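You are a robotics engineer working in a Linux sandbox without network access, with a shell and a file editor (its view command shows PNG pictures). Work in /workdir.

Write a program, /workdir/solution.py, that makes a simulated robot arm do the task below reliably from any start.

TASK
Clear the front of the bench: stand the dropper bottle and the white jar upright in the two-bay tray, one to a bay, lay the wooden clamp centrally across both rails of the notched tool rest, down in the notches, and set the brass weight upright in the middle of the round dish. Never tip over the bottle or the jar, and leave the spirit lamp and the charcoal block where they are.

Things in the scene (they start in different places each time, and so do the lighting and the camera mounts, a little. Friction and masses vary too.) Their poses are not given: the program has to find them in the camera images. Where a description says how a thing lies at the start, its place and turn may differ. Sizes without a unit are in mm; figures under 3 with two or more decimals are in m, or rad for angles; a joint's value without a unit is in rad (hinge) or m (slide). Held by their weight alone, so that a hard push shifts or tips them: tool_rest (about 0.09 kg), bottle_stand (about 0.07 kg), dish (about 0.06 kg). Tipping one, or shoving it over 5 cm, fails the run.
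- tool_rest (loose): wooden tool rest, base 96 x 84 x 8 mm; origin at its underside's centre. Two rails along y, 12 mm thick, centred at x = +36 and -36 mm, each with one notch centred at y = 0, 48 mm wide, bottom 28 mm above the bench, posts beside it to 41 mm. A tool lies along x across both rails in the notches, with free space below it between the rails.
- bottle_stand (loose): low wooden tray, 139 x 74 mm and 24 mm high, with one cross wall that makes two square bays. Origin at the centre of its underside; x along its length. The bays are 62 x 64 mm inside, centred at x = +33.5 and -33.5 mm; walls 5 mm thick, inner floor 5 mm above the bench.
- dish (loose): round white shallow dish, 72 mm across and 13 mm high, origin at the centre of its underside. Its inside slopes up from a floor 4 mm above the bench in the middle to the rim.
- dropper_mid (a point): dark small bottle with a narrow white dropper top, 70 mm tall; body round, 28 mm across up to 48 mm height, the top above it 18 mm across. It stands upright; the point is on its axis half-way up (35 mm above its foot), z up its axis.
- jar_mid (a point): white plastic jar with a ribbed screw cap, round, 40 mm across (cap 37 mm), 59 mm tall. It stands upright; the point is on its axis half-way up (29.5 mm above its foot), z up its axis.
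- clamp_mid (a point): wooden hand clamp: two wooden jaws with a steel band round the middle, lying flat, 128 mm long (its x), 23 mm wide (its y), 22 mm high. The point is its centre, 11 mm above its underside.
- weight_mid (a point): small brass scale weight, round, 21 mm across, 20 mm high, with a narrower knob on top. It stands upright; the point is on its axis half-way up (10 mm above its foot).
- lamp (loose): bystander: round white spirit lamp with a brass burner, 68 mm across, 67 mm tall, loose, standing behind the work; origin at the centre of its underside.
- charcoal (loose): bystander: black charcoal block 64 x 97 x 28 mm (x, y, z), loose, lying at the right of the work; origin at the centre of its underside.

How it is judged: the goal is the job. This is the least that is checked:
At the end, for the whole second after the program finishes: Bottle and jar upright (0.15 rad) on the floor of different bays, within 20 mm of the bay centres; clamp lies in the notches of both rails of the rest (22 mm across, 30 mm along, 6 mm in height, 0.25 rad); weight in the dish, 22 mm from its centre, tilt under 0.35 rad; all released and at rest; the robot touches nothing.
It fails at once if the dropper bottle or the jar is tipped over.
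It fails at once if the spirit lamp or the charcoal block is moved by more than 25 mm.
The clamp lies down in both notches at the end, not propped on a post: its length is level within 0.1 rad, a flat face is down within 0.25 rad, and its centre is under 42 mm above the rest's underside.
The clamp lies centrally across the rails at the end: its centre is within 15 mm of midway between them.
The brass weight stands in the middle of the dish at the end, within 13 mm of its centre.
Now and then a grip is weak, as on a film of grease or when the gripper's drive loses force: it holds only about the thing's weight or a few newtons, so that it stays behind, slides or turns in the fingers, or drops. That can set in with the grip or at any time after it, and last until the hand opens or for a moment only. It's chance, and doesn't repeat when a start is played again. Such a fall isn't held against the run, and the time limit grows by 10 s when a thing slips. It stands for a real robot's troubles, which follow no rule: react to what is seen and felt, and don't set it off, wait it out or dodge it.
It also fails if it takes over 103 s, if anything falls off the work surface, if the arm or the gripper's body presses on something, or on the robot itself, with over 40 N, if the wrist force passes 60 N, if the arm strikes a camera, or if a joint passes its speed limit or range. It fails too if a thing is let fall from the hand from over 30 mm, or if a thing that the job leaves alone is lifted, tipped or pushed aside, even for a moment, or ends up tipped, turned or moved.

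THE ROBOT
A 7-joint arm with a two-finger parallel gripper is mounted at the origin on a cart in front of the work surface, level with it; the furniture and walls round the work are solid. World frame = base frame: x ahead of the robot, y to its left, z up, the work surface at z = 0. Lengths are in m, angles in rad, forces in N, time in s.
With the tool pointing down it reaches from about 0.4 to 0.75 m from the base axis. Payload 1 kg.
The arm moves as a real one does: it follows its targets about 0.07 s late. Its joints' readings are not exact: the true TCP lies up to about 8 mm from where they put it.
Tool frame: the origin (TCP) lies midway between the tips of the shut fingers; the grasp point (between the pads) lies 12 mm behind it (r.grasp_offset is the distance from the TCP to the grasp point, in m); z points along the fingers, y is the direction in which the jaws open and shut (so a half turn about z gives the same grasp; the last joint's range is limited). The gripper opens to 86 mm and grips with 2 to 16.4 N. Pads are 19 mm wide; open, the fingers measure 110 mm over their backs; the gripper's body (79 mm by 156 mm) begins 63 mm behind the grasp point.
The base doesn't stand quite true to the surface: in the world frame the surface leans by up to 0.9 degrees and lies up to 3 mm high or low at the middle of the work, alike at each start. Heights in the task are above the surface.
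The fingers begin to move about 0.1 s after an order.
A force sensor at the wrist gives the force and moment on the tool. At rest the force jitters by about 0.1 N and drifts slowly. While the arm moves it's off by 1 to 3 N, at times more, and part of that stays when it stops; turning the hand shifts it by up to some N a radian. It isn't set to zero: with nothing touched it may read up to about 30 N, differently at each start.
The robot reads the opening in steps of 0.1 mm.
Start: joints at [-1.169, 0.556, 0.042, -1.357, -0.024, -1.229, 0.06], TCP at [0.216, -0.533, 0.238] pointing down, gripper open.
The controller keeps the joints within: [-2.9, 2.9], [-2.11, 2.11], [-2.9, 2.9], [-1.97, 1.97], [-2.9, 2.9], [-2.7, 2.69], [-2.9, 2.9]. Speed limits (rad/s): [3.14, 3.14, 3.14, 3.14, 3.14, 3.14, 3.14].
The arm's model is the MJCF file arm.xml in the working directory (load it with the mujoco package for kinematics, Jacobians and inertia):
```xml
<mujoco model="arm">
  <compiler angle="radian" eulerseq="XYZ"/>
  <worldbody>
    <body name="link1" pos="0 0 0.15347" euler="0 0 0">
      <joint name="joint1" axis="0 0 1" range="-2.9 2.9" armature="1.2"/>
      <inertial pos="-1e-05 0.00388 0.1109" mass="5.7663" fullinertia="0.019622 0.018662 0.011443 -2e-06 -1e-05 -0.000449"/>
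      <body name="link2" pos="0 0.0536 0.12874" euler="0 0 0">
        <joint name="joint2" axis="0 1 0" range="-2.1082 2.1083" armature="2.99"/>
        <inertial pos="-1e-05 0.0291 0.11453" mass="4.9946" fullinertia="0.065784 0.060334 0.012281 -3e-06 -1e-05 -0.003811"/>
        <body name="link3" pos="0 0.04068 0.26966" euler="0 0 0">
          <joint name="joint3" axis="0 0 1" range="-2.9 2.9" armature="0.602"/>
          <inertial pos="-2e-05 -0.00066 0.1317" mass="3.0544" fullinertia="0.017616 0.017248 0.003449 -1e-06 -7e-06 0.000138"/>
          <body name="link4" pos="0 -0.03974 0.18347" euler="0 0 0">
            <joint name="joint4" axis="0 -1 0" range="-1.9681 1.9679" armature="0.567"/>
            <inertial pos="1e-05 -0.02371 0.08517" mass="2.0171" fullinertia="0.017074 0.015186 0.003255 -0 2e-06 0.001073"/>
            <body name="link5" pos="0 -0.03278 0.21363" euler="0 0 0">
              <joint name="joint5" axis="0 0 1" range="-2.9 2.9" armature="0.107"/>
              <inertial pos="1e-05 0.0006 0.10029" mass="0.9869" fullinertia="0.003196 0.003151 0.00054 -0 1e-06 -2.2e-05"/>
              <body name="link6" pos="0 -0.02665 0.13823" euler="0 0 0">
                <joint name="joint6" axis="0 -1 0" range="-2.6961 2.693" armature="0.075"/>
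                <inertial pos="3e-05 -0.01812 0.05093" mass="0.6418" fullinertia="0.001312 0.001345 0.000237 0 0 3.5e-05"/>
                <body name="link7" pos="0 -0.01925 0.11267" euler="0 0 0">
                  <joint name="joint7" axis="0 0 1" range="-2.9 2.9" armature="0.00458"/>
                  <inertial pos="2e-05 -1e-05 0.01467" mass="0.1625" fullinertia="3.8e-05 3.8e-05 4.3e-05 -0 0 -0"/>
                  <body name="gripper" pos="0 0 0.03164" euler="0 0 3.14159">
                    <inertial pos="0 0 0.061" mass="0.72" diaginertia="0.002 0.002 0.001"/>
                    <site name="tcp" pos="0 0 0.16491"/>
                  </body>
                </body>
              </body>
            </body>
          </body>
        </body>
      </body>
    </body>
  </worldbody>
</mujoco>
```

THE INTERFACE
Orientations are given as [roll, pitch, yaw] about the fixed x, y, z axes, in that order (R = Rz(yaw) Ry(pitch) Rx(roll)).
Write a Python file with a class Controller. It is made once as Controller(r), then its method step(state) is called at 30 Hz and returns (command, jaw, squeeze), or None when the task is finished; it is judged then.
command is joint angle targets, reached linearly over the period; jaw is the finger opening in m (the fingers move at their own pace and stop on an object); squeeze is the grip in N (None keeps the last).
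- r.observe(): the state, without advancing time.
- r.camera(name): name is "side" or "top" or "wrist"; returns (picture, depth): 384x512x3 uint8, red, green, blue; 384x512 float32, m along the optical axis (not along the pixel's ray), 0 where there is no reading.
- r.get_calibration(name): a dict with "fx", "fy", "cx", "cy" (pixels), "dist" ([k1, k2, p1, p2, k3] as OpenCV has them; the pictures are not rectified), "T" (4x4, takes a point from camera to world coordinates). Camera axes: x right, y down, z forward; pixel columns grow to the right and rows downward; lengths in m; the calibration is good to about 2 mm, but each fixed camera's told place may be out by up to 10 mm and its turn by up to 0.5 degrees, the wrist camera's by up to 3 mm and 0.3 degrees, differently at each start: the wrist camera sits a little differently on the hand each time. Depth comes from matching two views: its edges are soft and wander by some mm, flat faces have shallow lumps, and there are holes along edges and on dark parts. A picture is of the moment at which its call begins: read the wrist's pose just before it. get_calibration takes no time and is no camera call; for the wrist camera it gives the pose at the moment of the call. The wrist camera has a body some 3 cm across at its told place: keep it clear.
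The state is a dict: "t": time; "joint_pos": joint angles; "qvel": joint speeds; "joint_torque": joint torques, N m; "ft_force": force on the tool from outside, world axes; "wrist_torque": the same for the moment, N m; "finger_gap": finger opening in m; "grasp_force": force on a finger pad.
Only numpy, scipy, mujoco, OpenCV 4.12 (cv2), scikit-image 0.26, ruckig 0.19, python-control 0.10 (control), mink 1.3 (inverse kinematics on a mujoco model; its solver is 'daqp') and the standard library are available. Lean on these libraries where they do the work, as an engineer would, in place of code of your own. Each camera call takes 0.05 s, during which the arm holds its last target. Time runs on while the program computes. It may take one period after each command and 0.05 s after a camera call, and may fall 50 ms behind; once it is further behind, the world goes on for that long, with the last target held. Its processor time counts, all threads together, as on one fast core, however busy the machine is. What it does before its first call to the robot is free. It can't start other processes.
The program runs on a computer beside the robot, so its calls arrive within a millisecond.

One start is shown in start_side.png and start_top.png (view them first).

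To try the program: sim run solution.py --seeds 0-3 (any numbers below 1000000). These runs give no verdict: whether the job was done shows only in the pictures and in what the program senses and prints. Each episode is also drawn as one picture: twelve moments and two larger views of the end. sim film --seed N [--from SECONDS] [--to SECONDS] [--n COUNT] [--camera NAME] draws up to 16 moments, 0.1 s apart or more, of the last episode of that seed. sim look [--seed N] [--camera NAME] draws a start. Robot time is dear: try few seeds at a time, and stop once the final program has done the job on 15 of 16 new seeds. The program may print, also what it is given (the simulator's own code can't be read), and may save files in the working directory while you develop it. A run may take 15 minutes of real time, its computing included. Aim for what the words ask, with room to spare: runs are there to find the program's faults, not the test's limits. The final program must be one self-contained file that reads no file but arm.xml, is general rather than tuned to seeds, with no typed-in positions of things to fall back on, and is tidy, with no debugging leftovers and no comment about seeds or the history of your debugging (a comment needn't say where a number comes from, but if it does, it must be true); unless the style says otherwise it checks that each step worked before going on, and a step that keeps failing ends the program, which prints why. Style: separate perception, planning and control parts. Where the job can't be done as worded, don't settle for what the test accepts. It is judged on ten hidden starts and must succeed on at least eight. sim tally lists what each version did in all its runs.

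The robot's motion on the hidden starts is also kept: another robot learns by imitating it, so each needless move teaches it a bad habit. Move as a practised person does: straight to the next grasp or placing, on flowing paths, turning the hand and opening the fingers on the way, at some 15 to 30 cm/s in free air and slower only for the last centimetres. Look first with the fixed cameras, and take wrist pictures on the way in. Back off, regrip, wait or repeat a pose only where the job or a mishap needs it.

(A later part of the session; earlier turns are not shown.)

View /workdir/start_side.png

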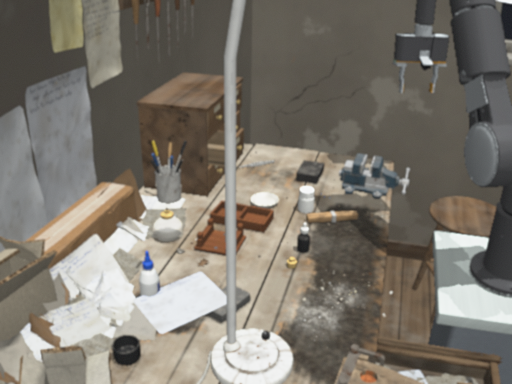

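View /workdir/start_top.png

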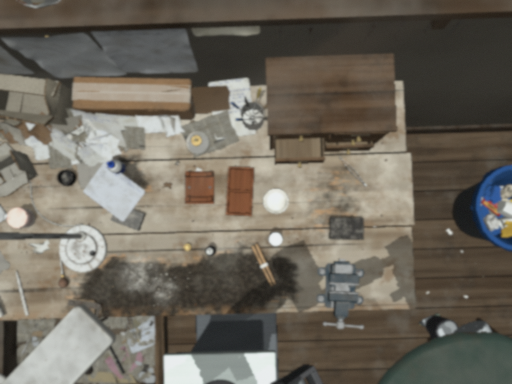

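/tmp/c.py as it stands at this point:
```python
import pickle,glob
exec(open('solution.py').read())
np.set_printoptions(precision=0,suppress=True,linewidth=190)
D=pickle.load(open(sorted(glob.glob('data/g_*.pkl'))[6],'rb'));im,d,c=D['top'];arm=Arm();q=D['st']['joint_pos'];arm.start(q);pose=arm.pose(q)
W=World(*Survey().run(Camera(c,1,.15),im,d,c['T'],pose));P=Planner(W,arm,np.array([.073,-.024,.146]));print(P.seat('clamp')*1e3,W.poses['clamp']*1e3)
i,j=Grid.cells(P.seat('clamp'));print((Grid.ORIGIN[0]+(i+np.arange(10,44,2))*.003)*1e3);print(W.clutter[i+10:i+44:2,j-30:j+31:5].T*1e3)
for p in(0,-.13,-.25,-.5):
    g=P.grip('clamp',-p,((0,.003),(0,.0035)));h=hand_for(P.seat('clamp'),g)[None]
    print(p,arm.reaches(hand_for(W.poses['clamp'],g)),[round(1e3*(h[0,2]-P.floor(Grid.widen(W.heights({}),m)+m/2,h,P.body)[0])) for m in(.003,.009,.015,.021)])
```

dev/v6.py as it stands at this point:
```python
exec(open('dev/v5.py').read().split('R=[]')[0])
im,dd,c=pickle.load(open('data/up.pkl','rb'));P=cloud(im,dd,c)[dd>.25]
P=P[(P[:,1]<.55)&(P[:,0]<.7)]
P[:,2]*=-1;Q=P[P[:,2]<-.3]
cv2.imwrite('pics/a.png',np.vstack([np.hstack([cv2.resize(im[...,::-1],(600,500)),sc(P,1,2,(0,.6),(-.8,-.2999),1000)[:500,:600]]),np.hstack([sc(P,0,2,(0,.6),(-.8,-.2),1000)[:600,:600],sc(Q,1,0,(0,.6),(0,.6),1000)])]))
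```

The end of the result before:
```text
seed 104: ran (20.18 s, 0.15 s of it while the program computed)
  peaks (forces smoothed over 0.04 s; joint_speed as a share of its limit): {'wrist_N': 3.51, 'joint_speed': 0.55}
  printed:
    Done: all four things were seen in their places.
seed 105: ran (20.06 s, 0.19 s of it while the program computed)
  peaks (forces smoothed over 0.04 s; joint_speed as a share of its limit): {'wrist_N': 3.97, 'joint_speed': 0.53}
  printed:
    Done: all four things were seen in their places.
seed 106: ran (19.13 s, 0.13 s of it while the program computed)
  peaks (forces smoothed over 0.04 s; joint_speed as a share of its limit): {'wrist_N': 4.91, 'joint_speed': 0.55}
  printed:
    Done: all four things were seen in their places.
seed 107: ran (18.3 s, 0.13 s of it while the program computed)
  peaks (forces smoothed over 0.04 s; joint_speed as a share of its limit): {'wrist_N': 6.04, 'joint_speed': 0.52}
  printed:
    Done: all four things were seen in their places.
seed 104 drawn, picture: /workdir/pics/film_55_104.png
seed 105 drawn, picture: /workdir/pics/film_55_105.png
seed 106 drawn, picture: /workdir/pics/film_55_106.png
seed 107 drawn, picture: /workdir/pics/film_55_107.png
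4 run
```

```bash
cd /workdir && cat > dev/ends.py <<'E'
import sys,cv2,numpy as np
cv2.imwrite('pics/ends.png',np.vstack([cv2.imread(f)[675:] for f in sys.argv[1:]]))
E
python dev/ends.py pics/film_55_10[4-7].png
```

View /workdir/pics/ends.png

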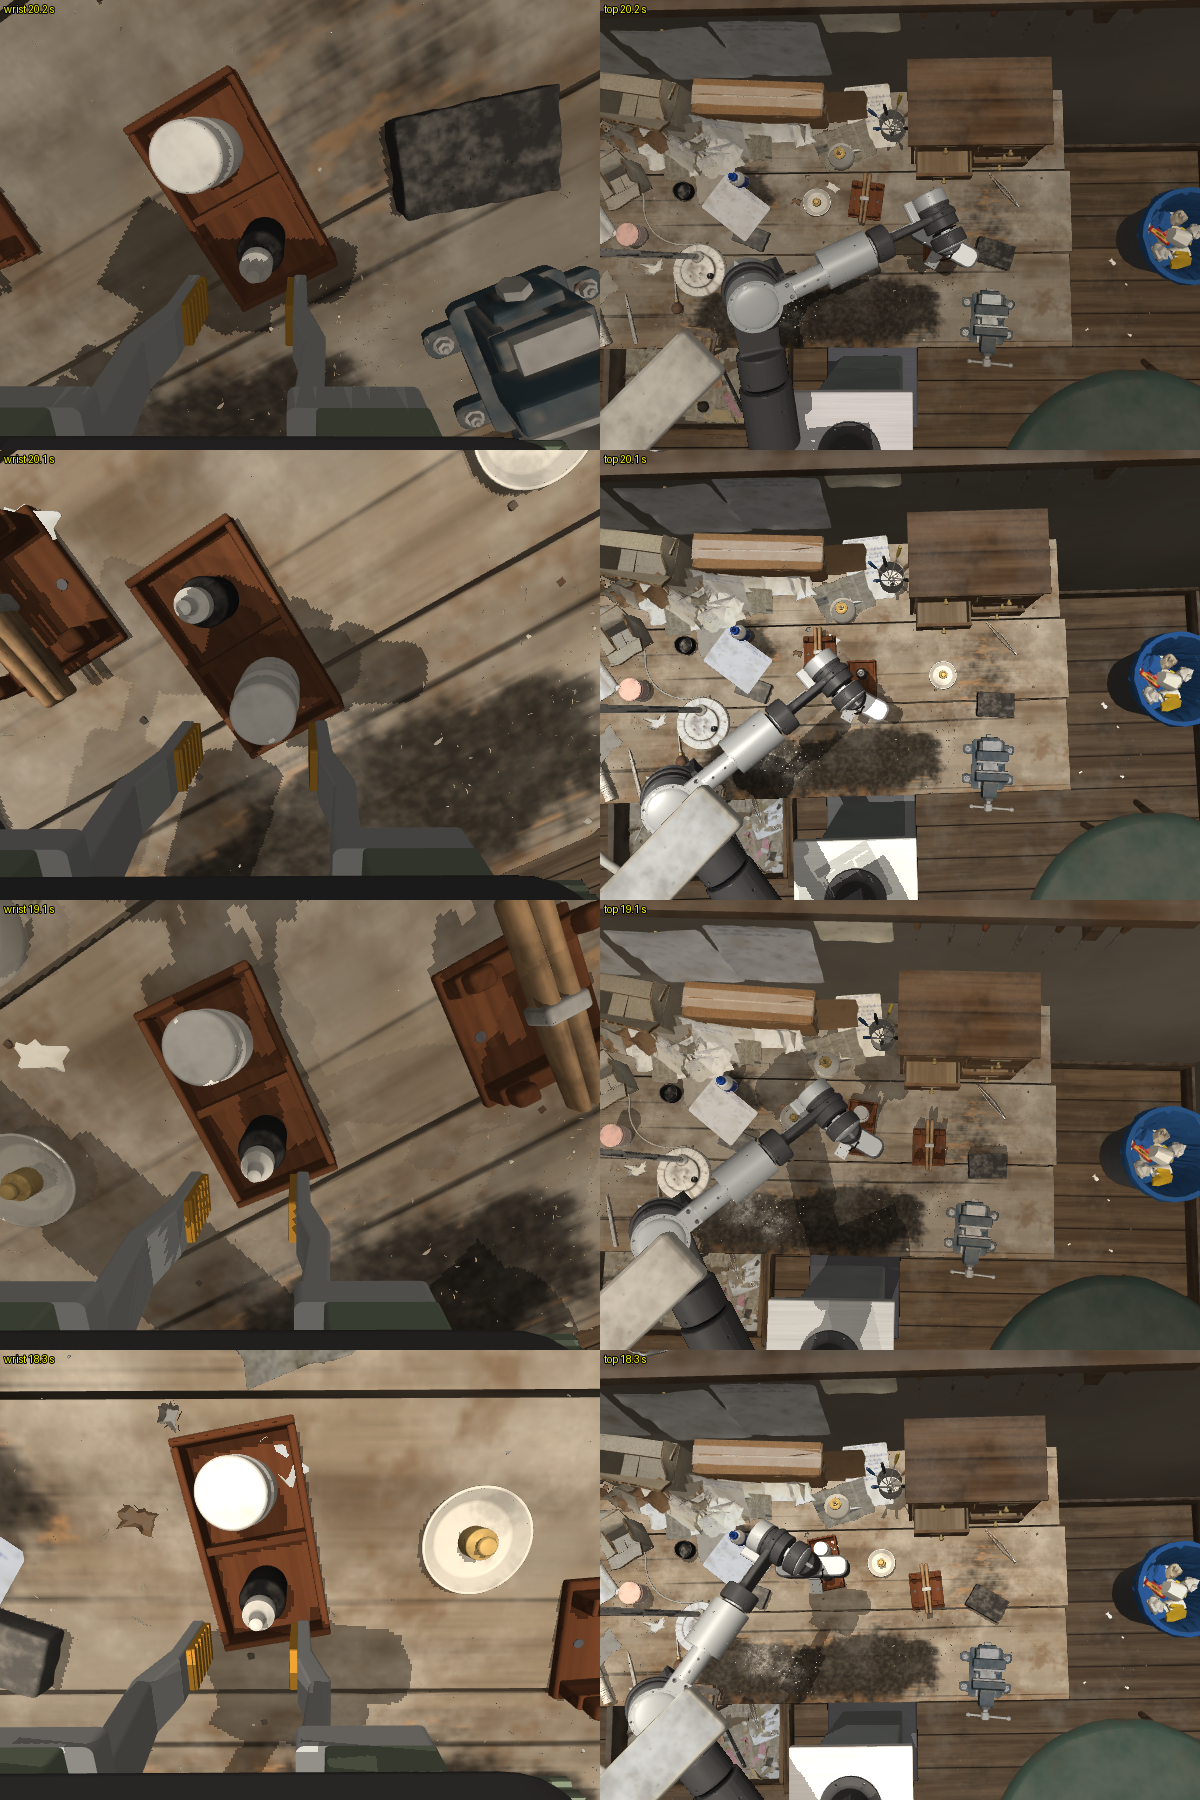

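```bash
cd /workdir && sim run solution.py --seeds 108-111 | tee /tmp/o.txt; python dev/ends.py $(grep -o '/workdir/pics/film[^ ]*png' /tmp/o.txt)
```

View /workdir/pics/ends.png

```text
seed 108: ran (17.84 s, 0.17 s of it while the program computed)
  peaks (forces smoothed over 0.04 s; joint_speed as a share of its limit): {'wrist_N': 3.58, 'joint_speed': 0.55}
  printed:
    Done: all four things were seen in their places.
seed 109: ran (10.66 s, 0.31 s of it while the program computed)
  peaks (forces smoothed over 0.04 s; joint_speed as a share of its limit): {'wrist_N': 4.97, 'joint_speed': 0.57}
  printed:
    6.6 s: the clamp is not in its place
    8.1 s: the weight is not where it was last seen
    Stopped: the fingers do not open.
seed 110: stopped at 2.48 s: the force at the wrist passed 60 N (2.48 s, 0.26 s of it while the program computed)
  peaks (forces smoothed over 0.04 s; joint_speed as a share of its limit): {'wrist_N': 60.77, 'joint_speed': 0.55}
  printed:
    2.4 s: the hand ran into something
seed 111: ran (19.68 s, 0.18 s of it while the program computed)
  peaks (forces smoothed over 0.04 s; joint_speed as a share of its limit): {'wrist_N': 5.6, 'joint_speed': 0.56}
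  printed:
    Done: all four things were seen in their places.
seed 108 drawn, picture: /workdir/pics/film_59_108.png
seed 109 drawn, picture: /workdir/pics/film_59_109.png
seed 110 drawn, picture: /workdir/pics/film_59_110.png
seed 111 drawn, picture: /workdir/pics/film_59_111.png
4 run
```

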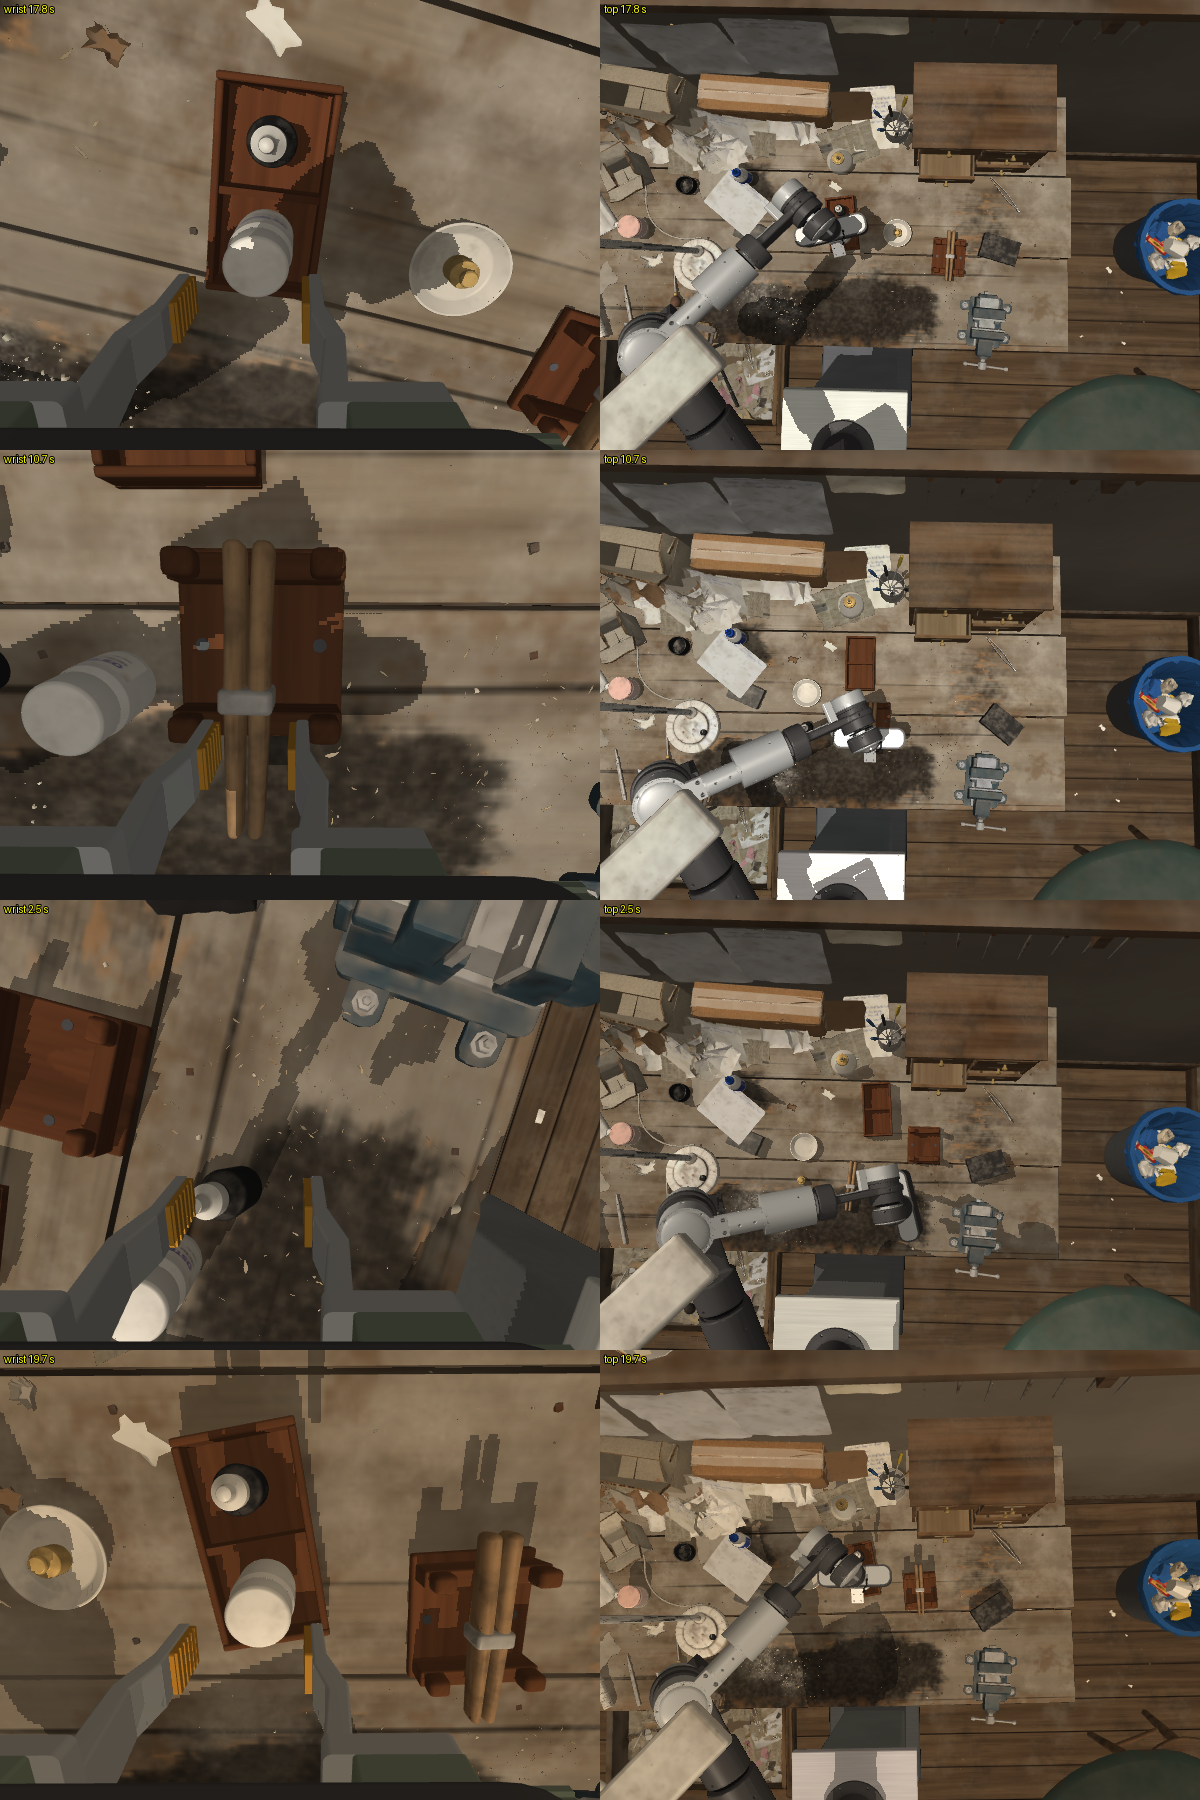

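```bash
cd /workdir && sim film --seed 110 --from 1.4 --to 2.5 --n 12 --camera side; sim film --seed 109 --from 2.5 --to 10 --n 16 --camera wrist
```

View /workdir/pics/film_59_110.png

View /workdir/pics/film_59_109.png

```text
picture: /workdir/pics/part_2_110.png
picture: /workdir/pics/part_3_109.png
```

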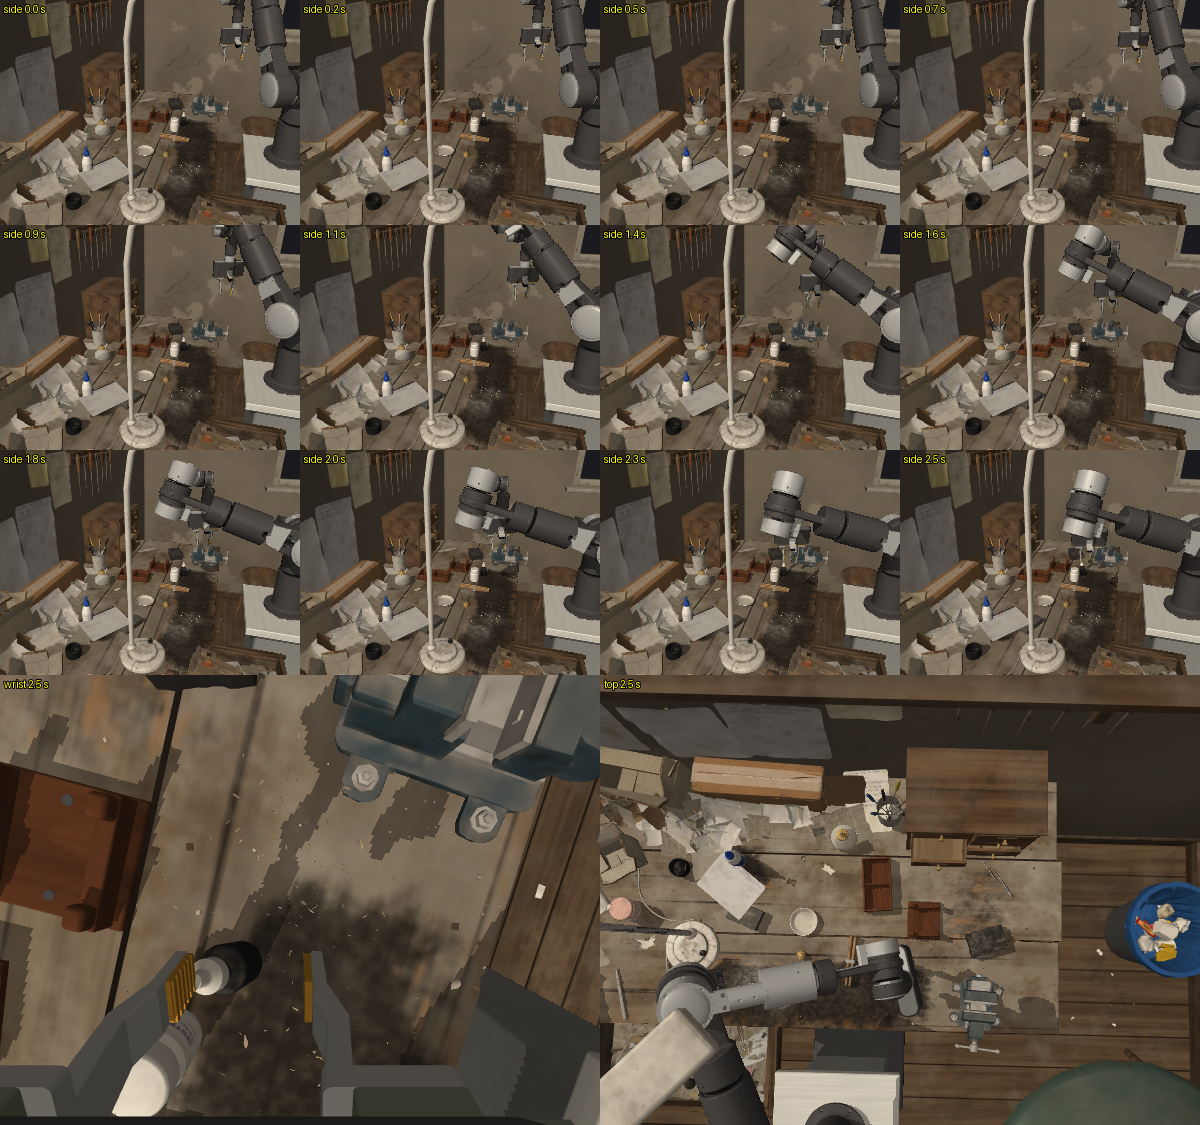

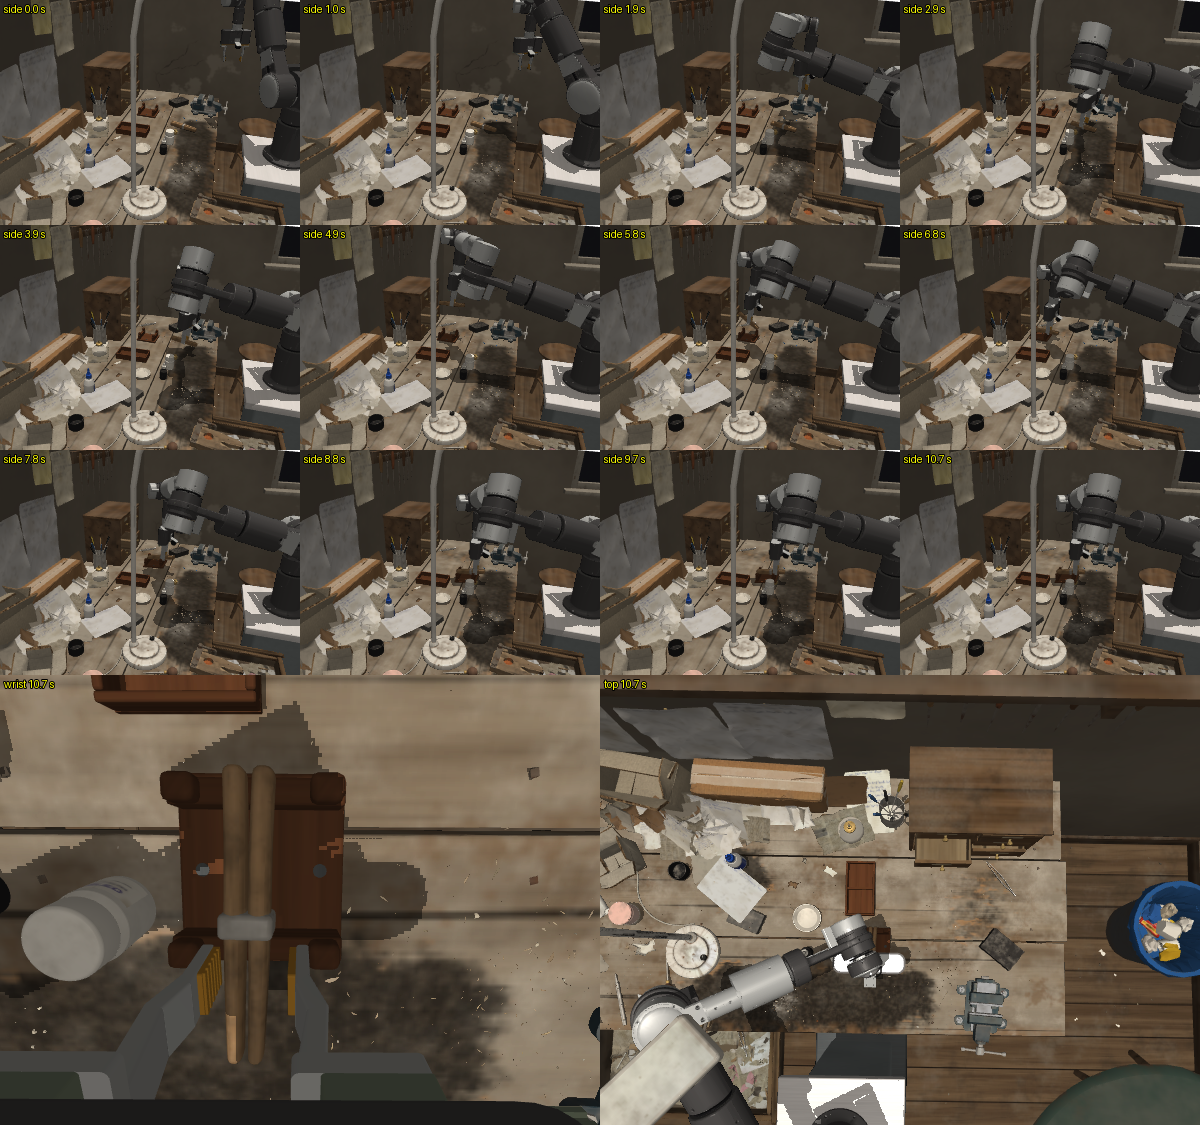

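View /workdir/pics/part_3_109.png

View /workdir/pics/part_2_110.png

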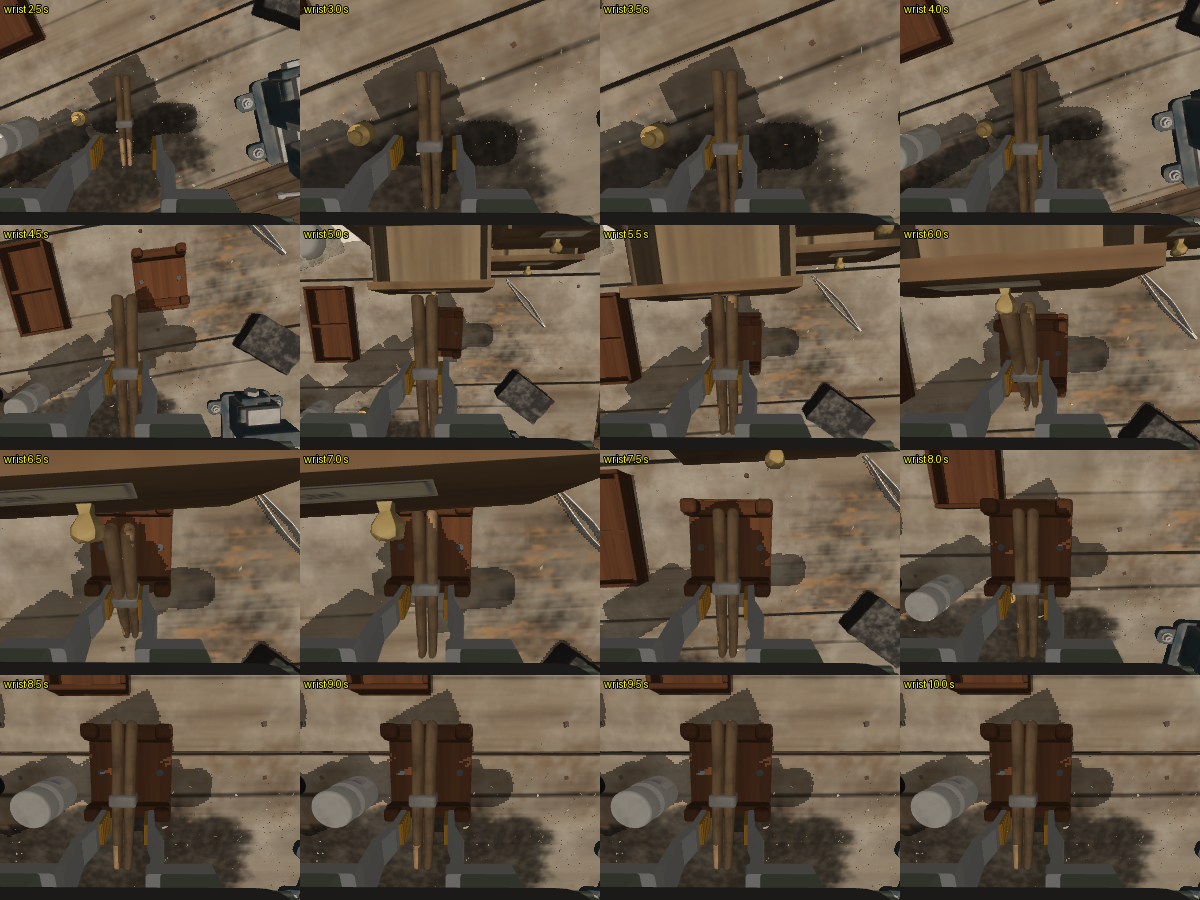

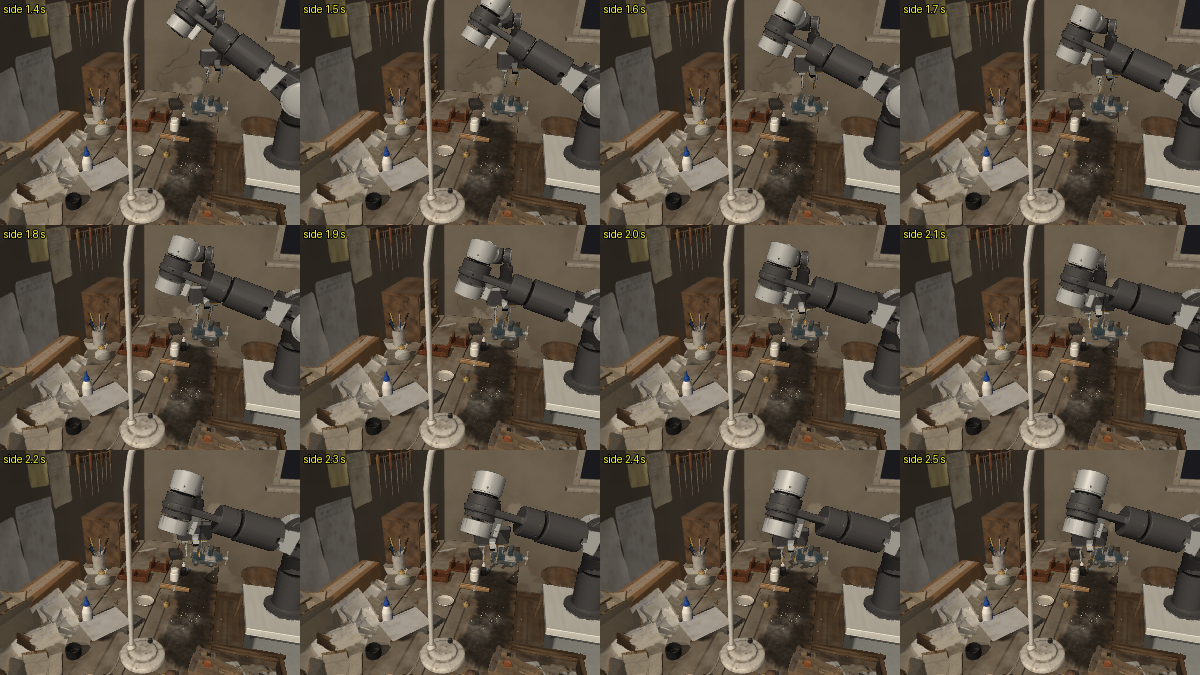

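```bash
cd /workdir && for p in "110 2.3" "109 5.4"; do set -- $p; cp dev/logged.py dev/cut.py; cat >> dev/cut.py <<E

_L=Controller
class Controller(_L):
    def step(s,st):
        if st['t']>$2 and not getattr(s,'cut',0):
            s.cut=1;print(s.world.surveyed,s.world.poses,s.world.errors,s.glide.goal,s.glide.path.poses[-1]);s.program=s.halt()
        return super().step(st)
E
sim run dev/cut.py --seeds $1; done
```

```text
seed 110: stopped at 2.50 s: the force at the wrist passed 60 N (2.5 s, 0.28 s of it while the program computed)
  peaks (forces smoothed over 0.04 s; joint_speed as a share of its limit): {'wrist_N': 61.03, 'joint_speed': 0.55}
  printed:
    {'tray': array([ 0.618     , -0.087     ,  0.        ,  0.15707963,  0.        ]), 'rest': array([ 0.528, -0.213,  0.   ,  0.   ,  0.   ]), 'jar': array([ 0.435, -0.108,  0.   ,  0.   ,  0.   ]), 'dish': array([0.519, 0.099, 0.   , 0.   , 0.   ]), 'clamp': array([ 0.414     , -0.027     ,  0.        , -0.15707963,  0.        ]), 'bottle': array([ 0.402, -0.168,  0.   ,  0.   ,  0.   ]), 'weight': array([0.429, 0.102, 0.   , 0.   , 0.   ])} {'tray': array([ 0.63502506, -0.08746219, -0.00161374,  0.15707963,  0.        ]), 'rest': array([ 0.54505116, -0.21250794, -0.00173747,  0.00262425,  0.        ]), 'jar': array([ 0.45202506, -0.10846219, -0.00243275,  0.        ,  0.        ]), 'dish': array([ 0.53602506,  0.09853781, -0.00253294,  0.        ,  0.        ]), 'clamp': array([ 0.43102506, -0.02746219, -0.00272797, -0.15707963,  0.        ]), 'bottle': array([ 0.41899895, -0.16941643, -0.00236063,  0.        ,  0.        ]), 'weight': array([ 0.44602506,  0.10153781, -0.00296789,  0.        ,  0.        ])} {'rest': array([0.01705116, 0.00049206]), 'bottle': array([ 0.01699895, -0.00141643])} [ 0.41925777 -0.17038236  0.02213937 -1.308997   -0.13      ] [ 0.40225882 -0.16896593  0.0245     -1.308997   -0.13      ]
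seed 110 drawn, picture: /workdir/pics/film_60_110.png
1 run
seed 109: ran (6.93 s, 0.3 s of it while the program computed)
  peaks (forces smoothed over 0.04 s; joint_speed as a share of its limit): {'wrist_N': 3.31, 'joint_speed': 0.57}
  printed:
    {'tray': array([ 0.627, -0.051,  0.   ,  0.   ,  0.   ]), 'rest': array([ 0.603, -0.252,  0.   ,  0.   ,  0.   ]), 'jar': array([0.447, 0.   , 0.   , 0.   , 0.   ]), 'dish': array([0.546, 0.087, 0.   , 0.   , 0.   ]), 'clamp': array([ 0.411     , -0.147     ,  0.        , -0.31415927,  0.        ]), 'bottle': array([0.459, 0.084, 0.   , 0.   , 0.   ]), 'weight': array([ 0.438, -0.087,  0.   ,  0.   ,  0.   ])} {'tray': array([ 0.62539342, -0.04162701, -0.00168778,  0.00666837,  0.        ]), 'rest': array([ 0.60675923, -0.24120878, -0.00090493, -0.05285031,  0.        ]), 'jar': array([ 0.4527543 ,  0.00917821, -0.00286399,  0.        ,  0.        ]), 'dish': array([ 0.54826002,  0.09809629, -0.00258653,  0.        ,  0.        ]), 'clamp': array([ 0.41174762, -0.1330508 , -0.00236076, -0.3632695 ,  0.        ]), 'bottle': array([ 0.46126002,  0.09509629, -0.00293462,  0.        ,  0.        ]), 'weight': array([ 0.44156343, -0.07509196, -0.00205225,  0.        ,  0.        ])} {'clamp': array([-0.00018763,  0.0141761 ]), 'weight': array([0.00356343, 0.01190804]), 'jar': array([0.0057543 , 0.00917821]), 'tray': array([-0.00160658,  0.00937299]), 'rest': array([0.00377658, 0.01084611])} [ 0.60693231 -0.24121793  0.03054947 -0.05285031 -0.12643552] [ 0.60621669 -0.24024589  0.03049605  0.         -0.12643552]
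    log 16070061 survey spread 4.2 minF 15.0
seed 109 drawn, picture: /workdir/pics/film_61_109.png
1 run
```

```bash
cd /workdir && cat > /tmp/c5.py <<'E'
import pickle,glob
exec(open('solution.py').read())
np.set_printoptions(precision=3,suppress=True,linewidth=190)
sv=Survey();A={n:[] for n in SHAPES}
for f in sorted(glob.glob('data/g_*.pkl')):
  D=pickle.load(open(f,'rb'));im,d,c=D['top'];arm=Arm();pose=arm.pose(D['st']['joint_pos'])
  ps,_=sv.run(Camera(c,1,.15),im,d,c['T'],pose)
  for n in ps:A[n].append(ps[n][[0,1,3]])
for n in A:
  a=np.array(A[n]);print(n,a.min(0),a.max(0))
  if n in('tray','rest','dish'):print(a[a[:,1]<-.13].tolist())
Q=[]
for f in('data/r_16070061.pkl','data/r_15701136.pkl'):
  L=pickle.load(open(f,'rb'));ps=L['pics'];n,st,im,d,c=ps[1];w=WristCamera(c,arm.frame(st['joint_pos']),d,st['finger_gap']);q=[]
  for n,st,im,d,c in ps[2:]:
    p=w.views(d,arm.frame(st['joint_pos']),st['finger_gap'])[1].points;q.append(p[(p[:,0]>.6)&(p[:,1]<-.1)&(p[:,1]>-.45)])
  Q.append(np.vstack(q))
I=np.full((1000,1500,3),255,np.uint8)
for k,q in enumerate(Q):
  for p in q:
    I[np.clip(int(k*500+490-p[2]*2000),0,999),np.clip(int((p[0]-.55)*2000),0,599)]=0
    if p[2]>.06:I[np.clip(int(k*500+490-(p[0]-.6)*2000),0,999),np.clip(int(700+(-.1-p[1])*2000),0,1499)]=(0,0,int(min(p[2]*1500,255)))
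  for z in np.arange(0,.25,.05):cv2.putText(I,'z%.2f'%z,(0,int(k*500+490-z*2000)),0,.5,(255,0,0));I[int(k*500+490-z*2000),:600:5]=(255,0,0)
  for x in np.arange(.6,.85,.05):I[k*500:k*500+500:5,int((x-.55)*2000)]=(255,0,0);I[int(k*500+490-(x-.6)*2000),700::5]=(255,0,0)
cv2.imwrite('pics/a.png',I)
E
python /tmp/c5.py; sim look --seed 109 --camera side
```

View /workdir/pics/a.png

```text
tray [ 0.51  -0.264 -0.157] [0.645 0.123 0.157]
[[0.549, -0.24000000000000005, -0.15707963267948966], [0.561, -0.22500000000000003, -0.15707963267948966], [0.51, -0.198, 0.0], [0.54, -0.252, -0.15707963267948966], [0.546, -0.22800000000000004, 0.15707963267948966], [0.519, -0.264, 0.0], [0.519, -0.23400000000000004, -0.15707963267948966], [0.558, -0.18000000000000005, 0.15707963267948966], [0.597, -0.183, 0.0]]
rest [ 0.495 -0.255 -0.157] [0.621 0.117 0.157]
[[0.597, -0.201, -0.15707963267948966], [0.5640000000000001, -0.20400000000000001, 0.0], [0.609, -0.255, 0.0], [0.582, -0.249, 0.0], [0.495, -0.22200000000000003, 0.15707963267948966], [0.54, -0.21000000000000002, -0.15707963267948966], [0.588, -0.18000000000000005, -0.15707963267948966], [0.618, -0.186, -0.15707963267948966], [0.576, -0.23100000000000004, 0.0]]
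jar [ 0.375 -0.234  0.   ] [0.468 0.117 0.   ]
dish [ 0.543 -0.231  0.   ] [0.651 0.126 0.   ]
[[0.597, -0.21900000000000003, 0.0], [0.543, -0.23100000000000004, 0.0]]
clamp [ 0.378 -0.24  -0.471] [0.486 0.117 0.471]
bottle [ 0.369 -0.201  0.   ] [0.465 0.09  0.   ]
weight [ 0.387 -0.231  0.   ] [0.48  0.123 0.   ]
picture: /workdir/pics/look_4.png
```

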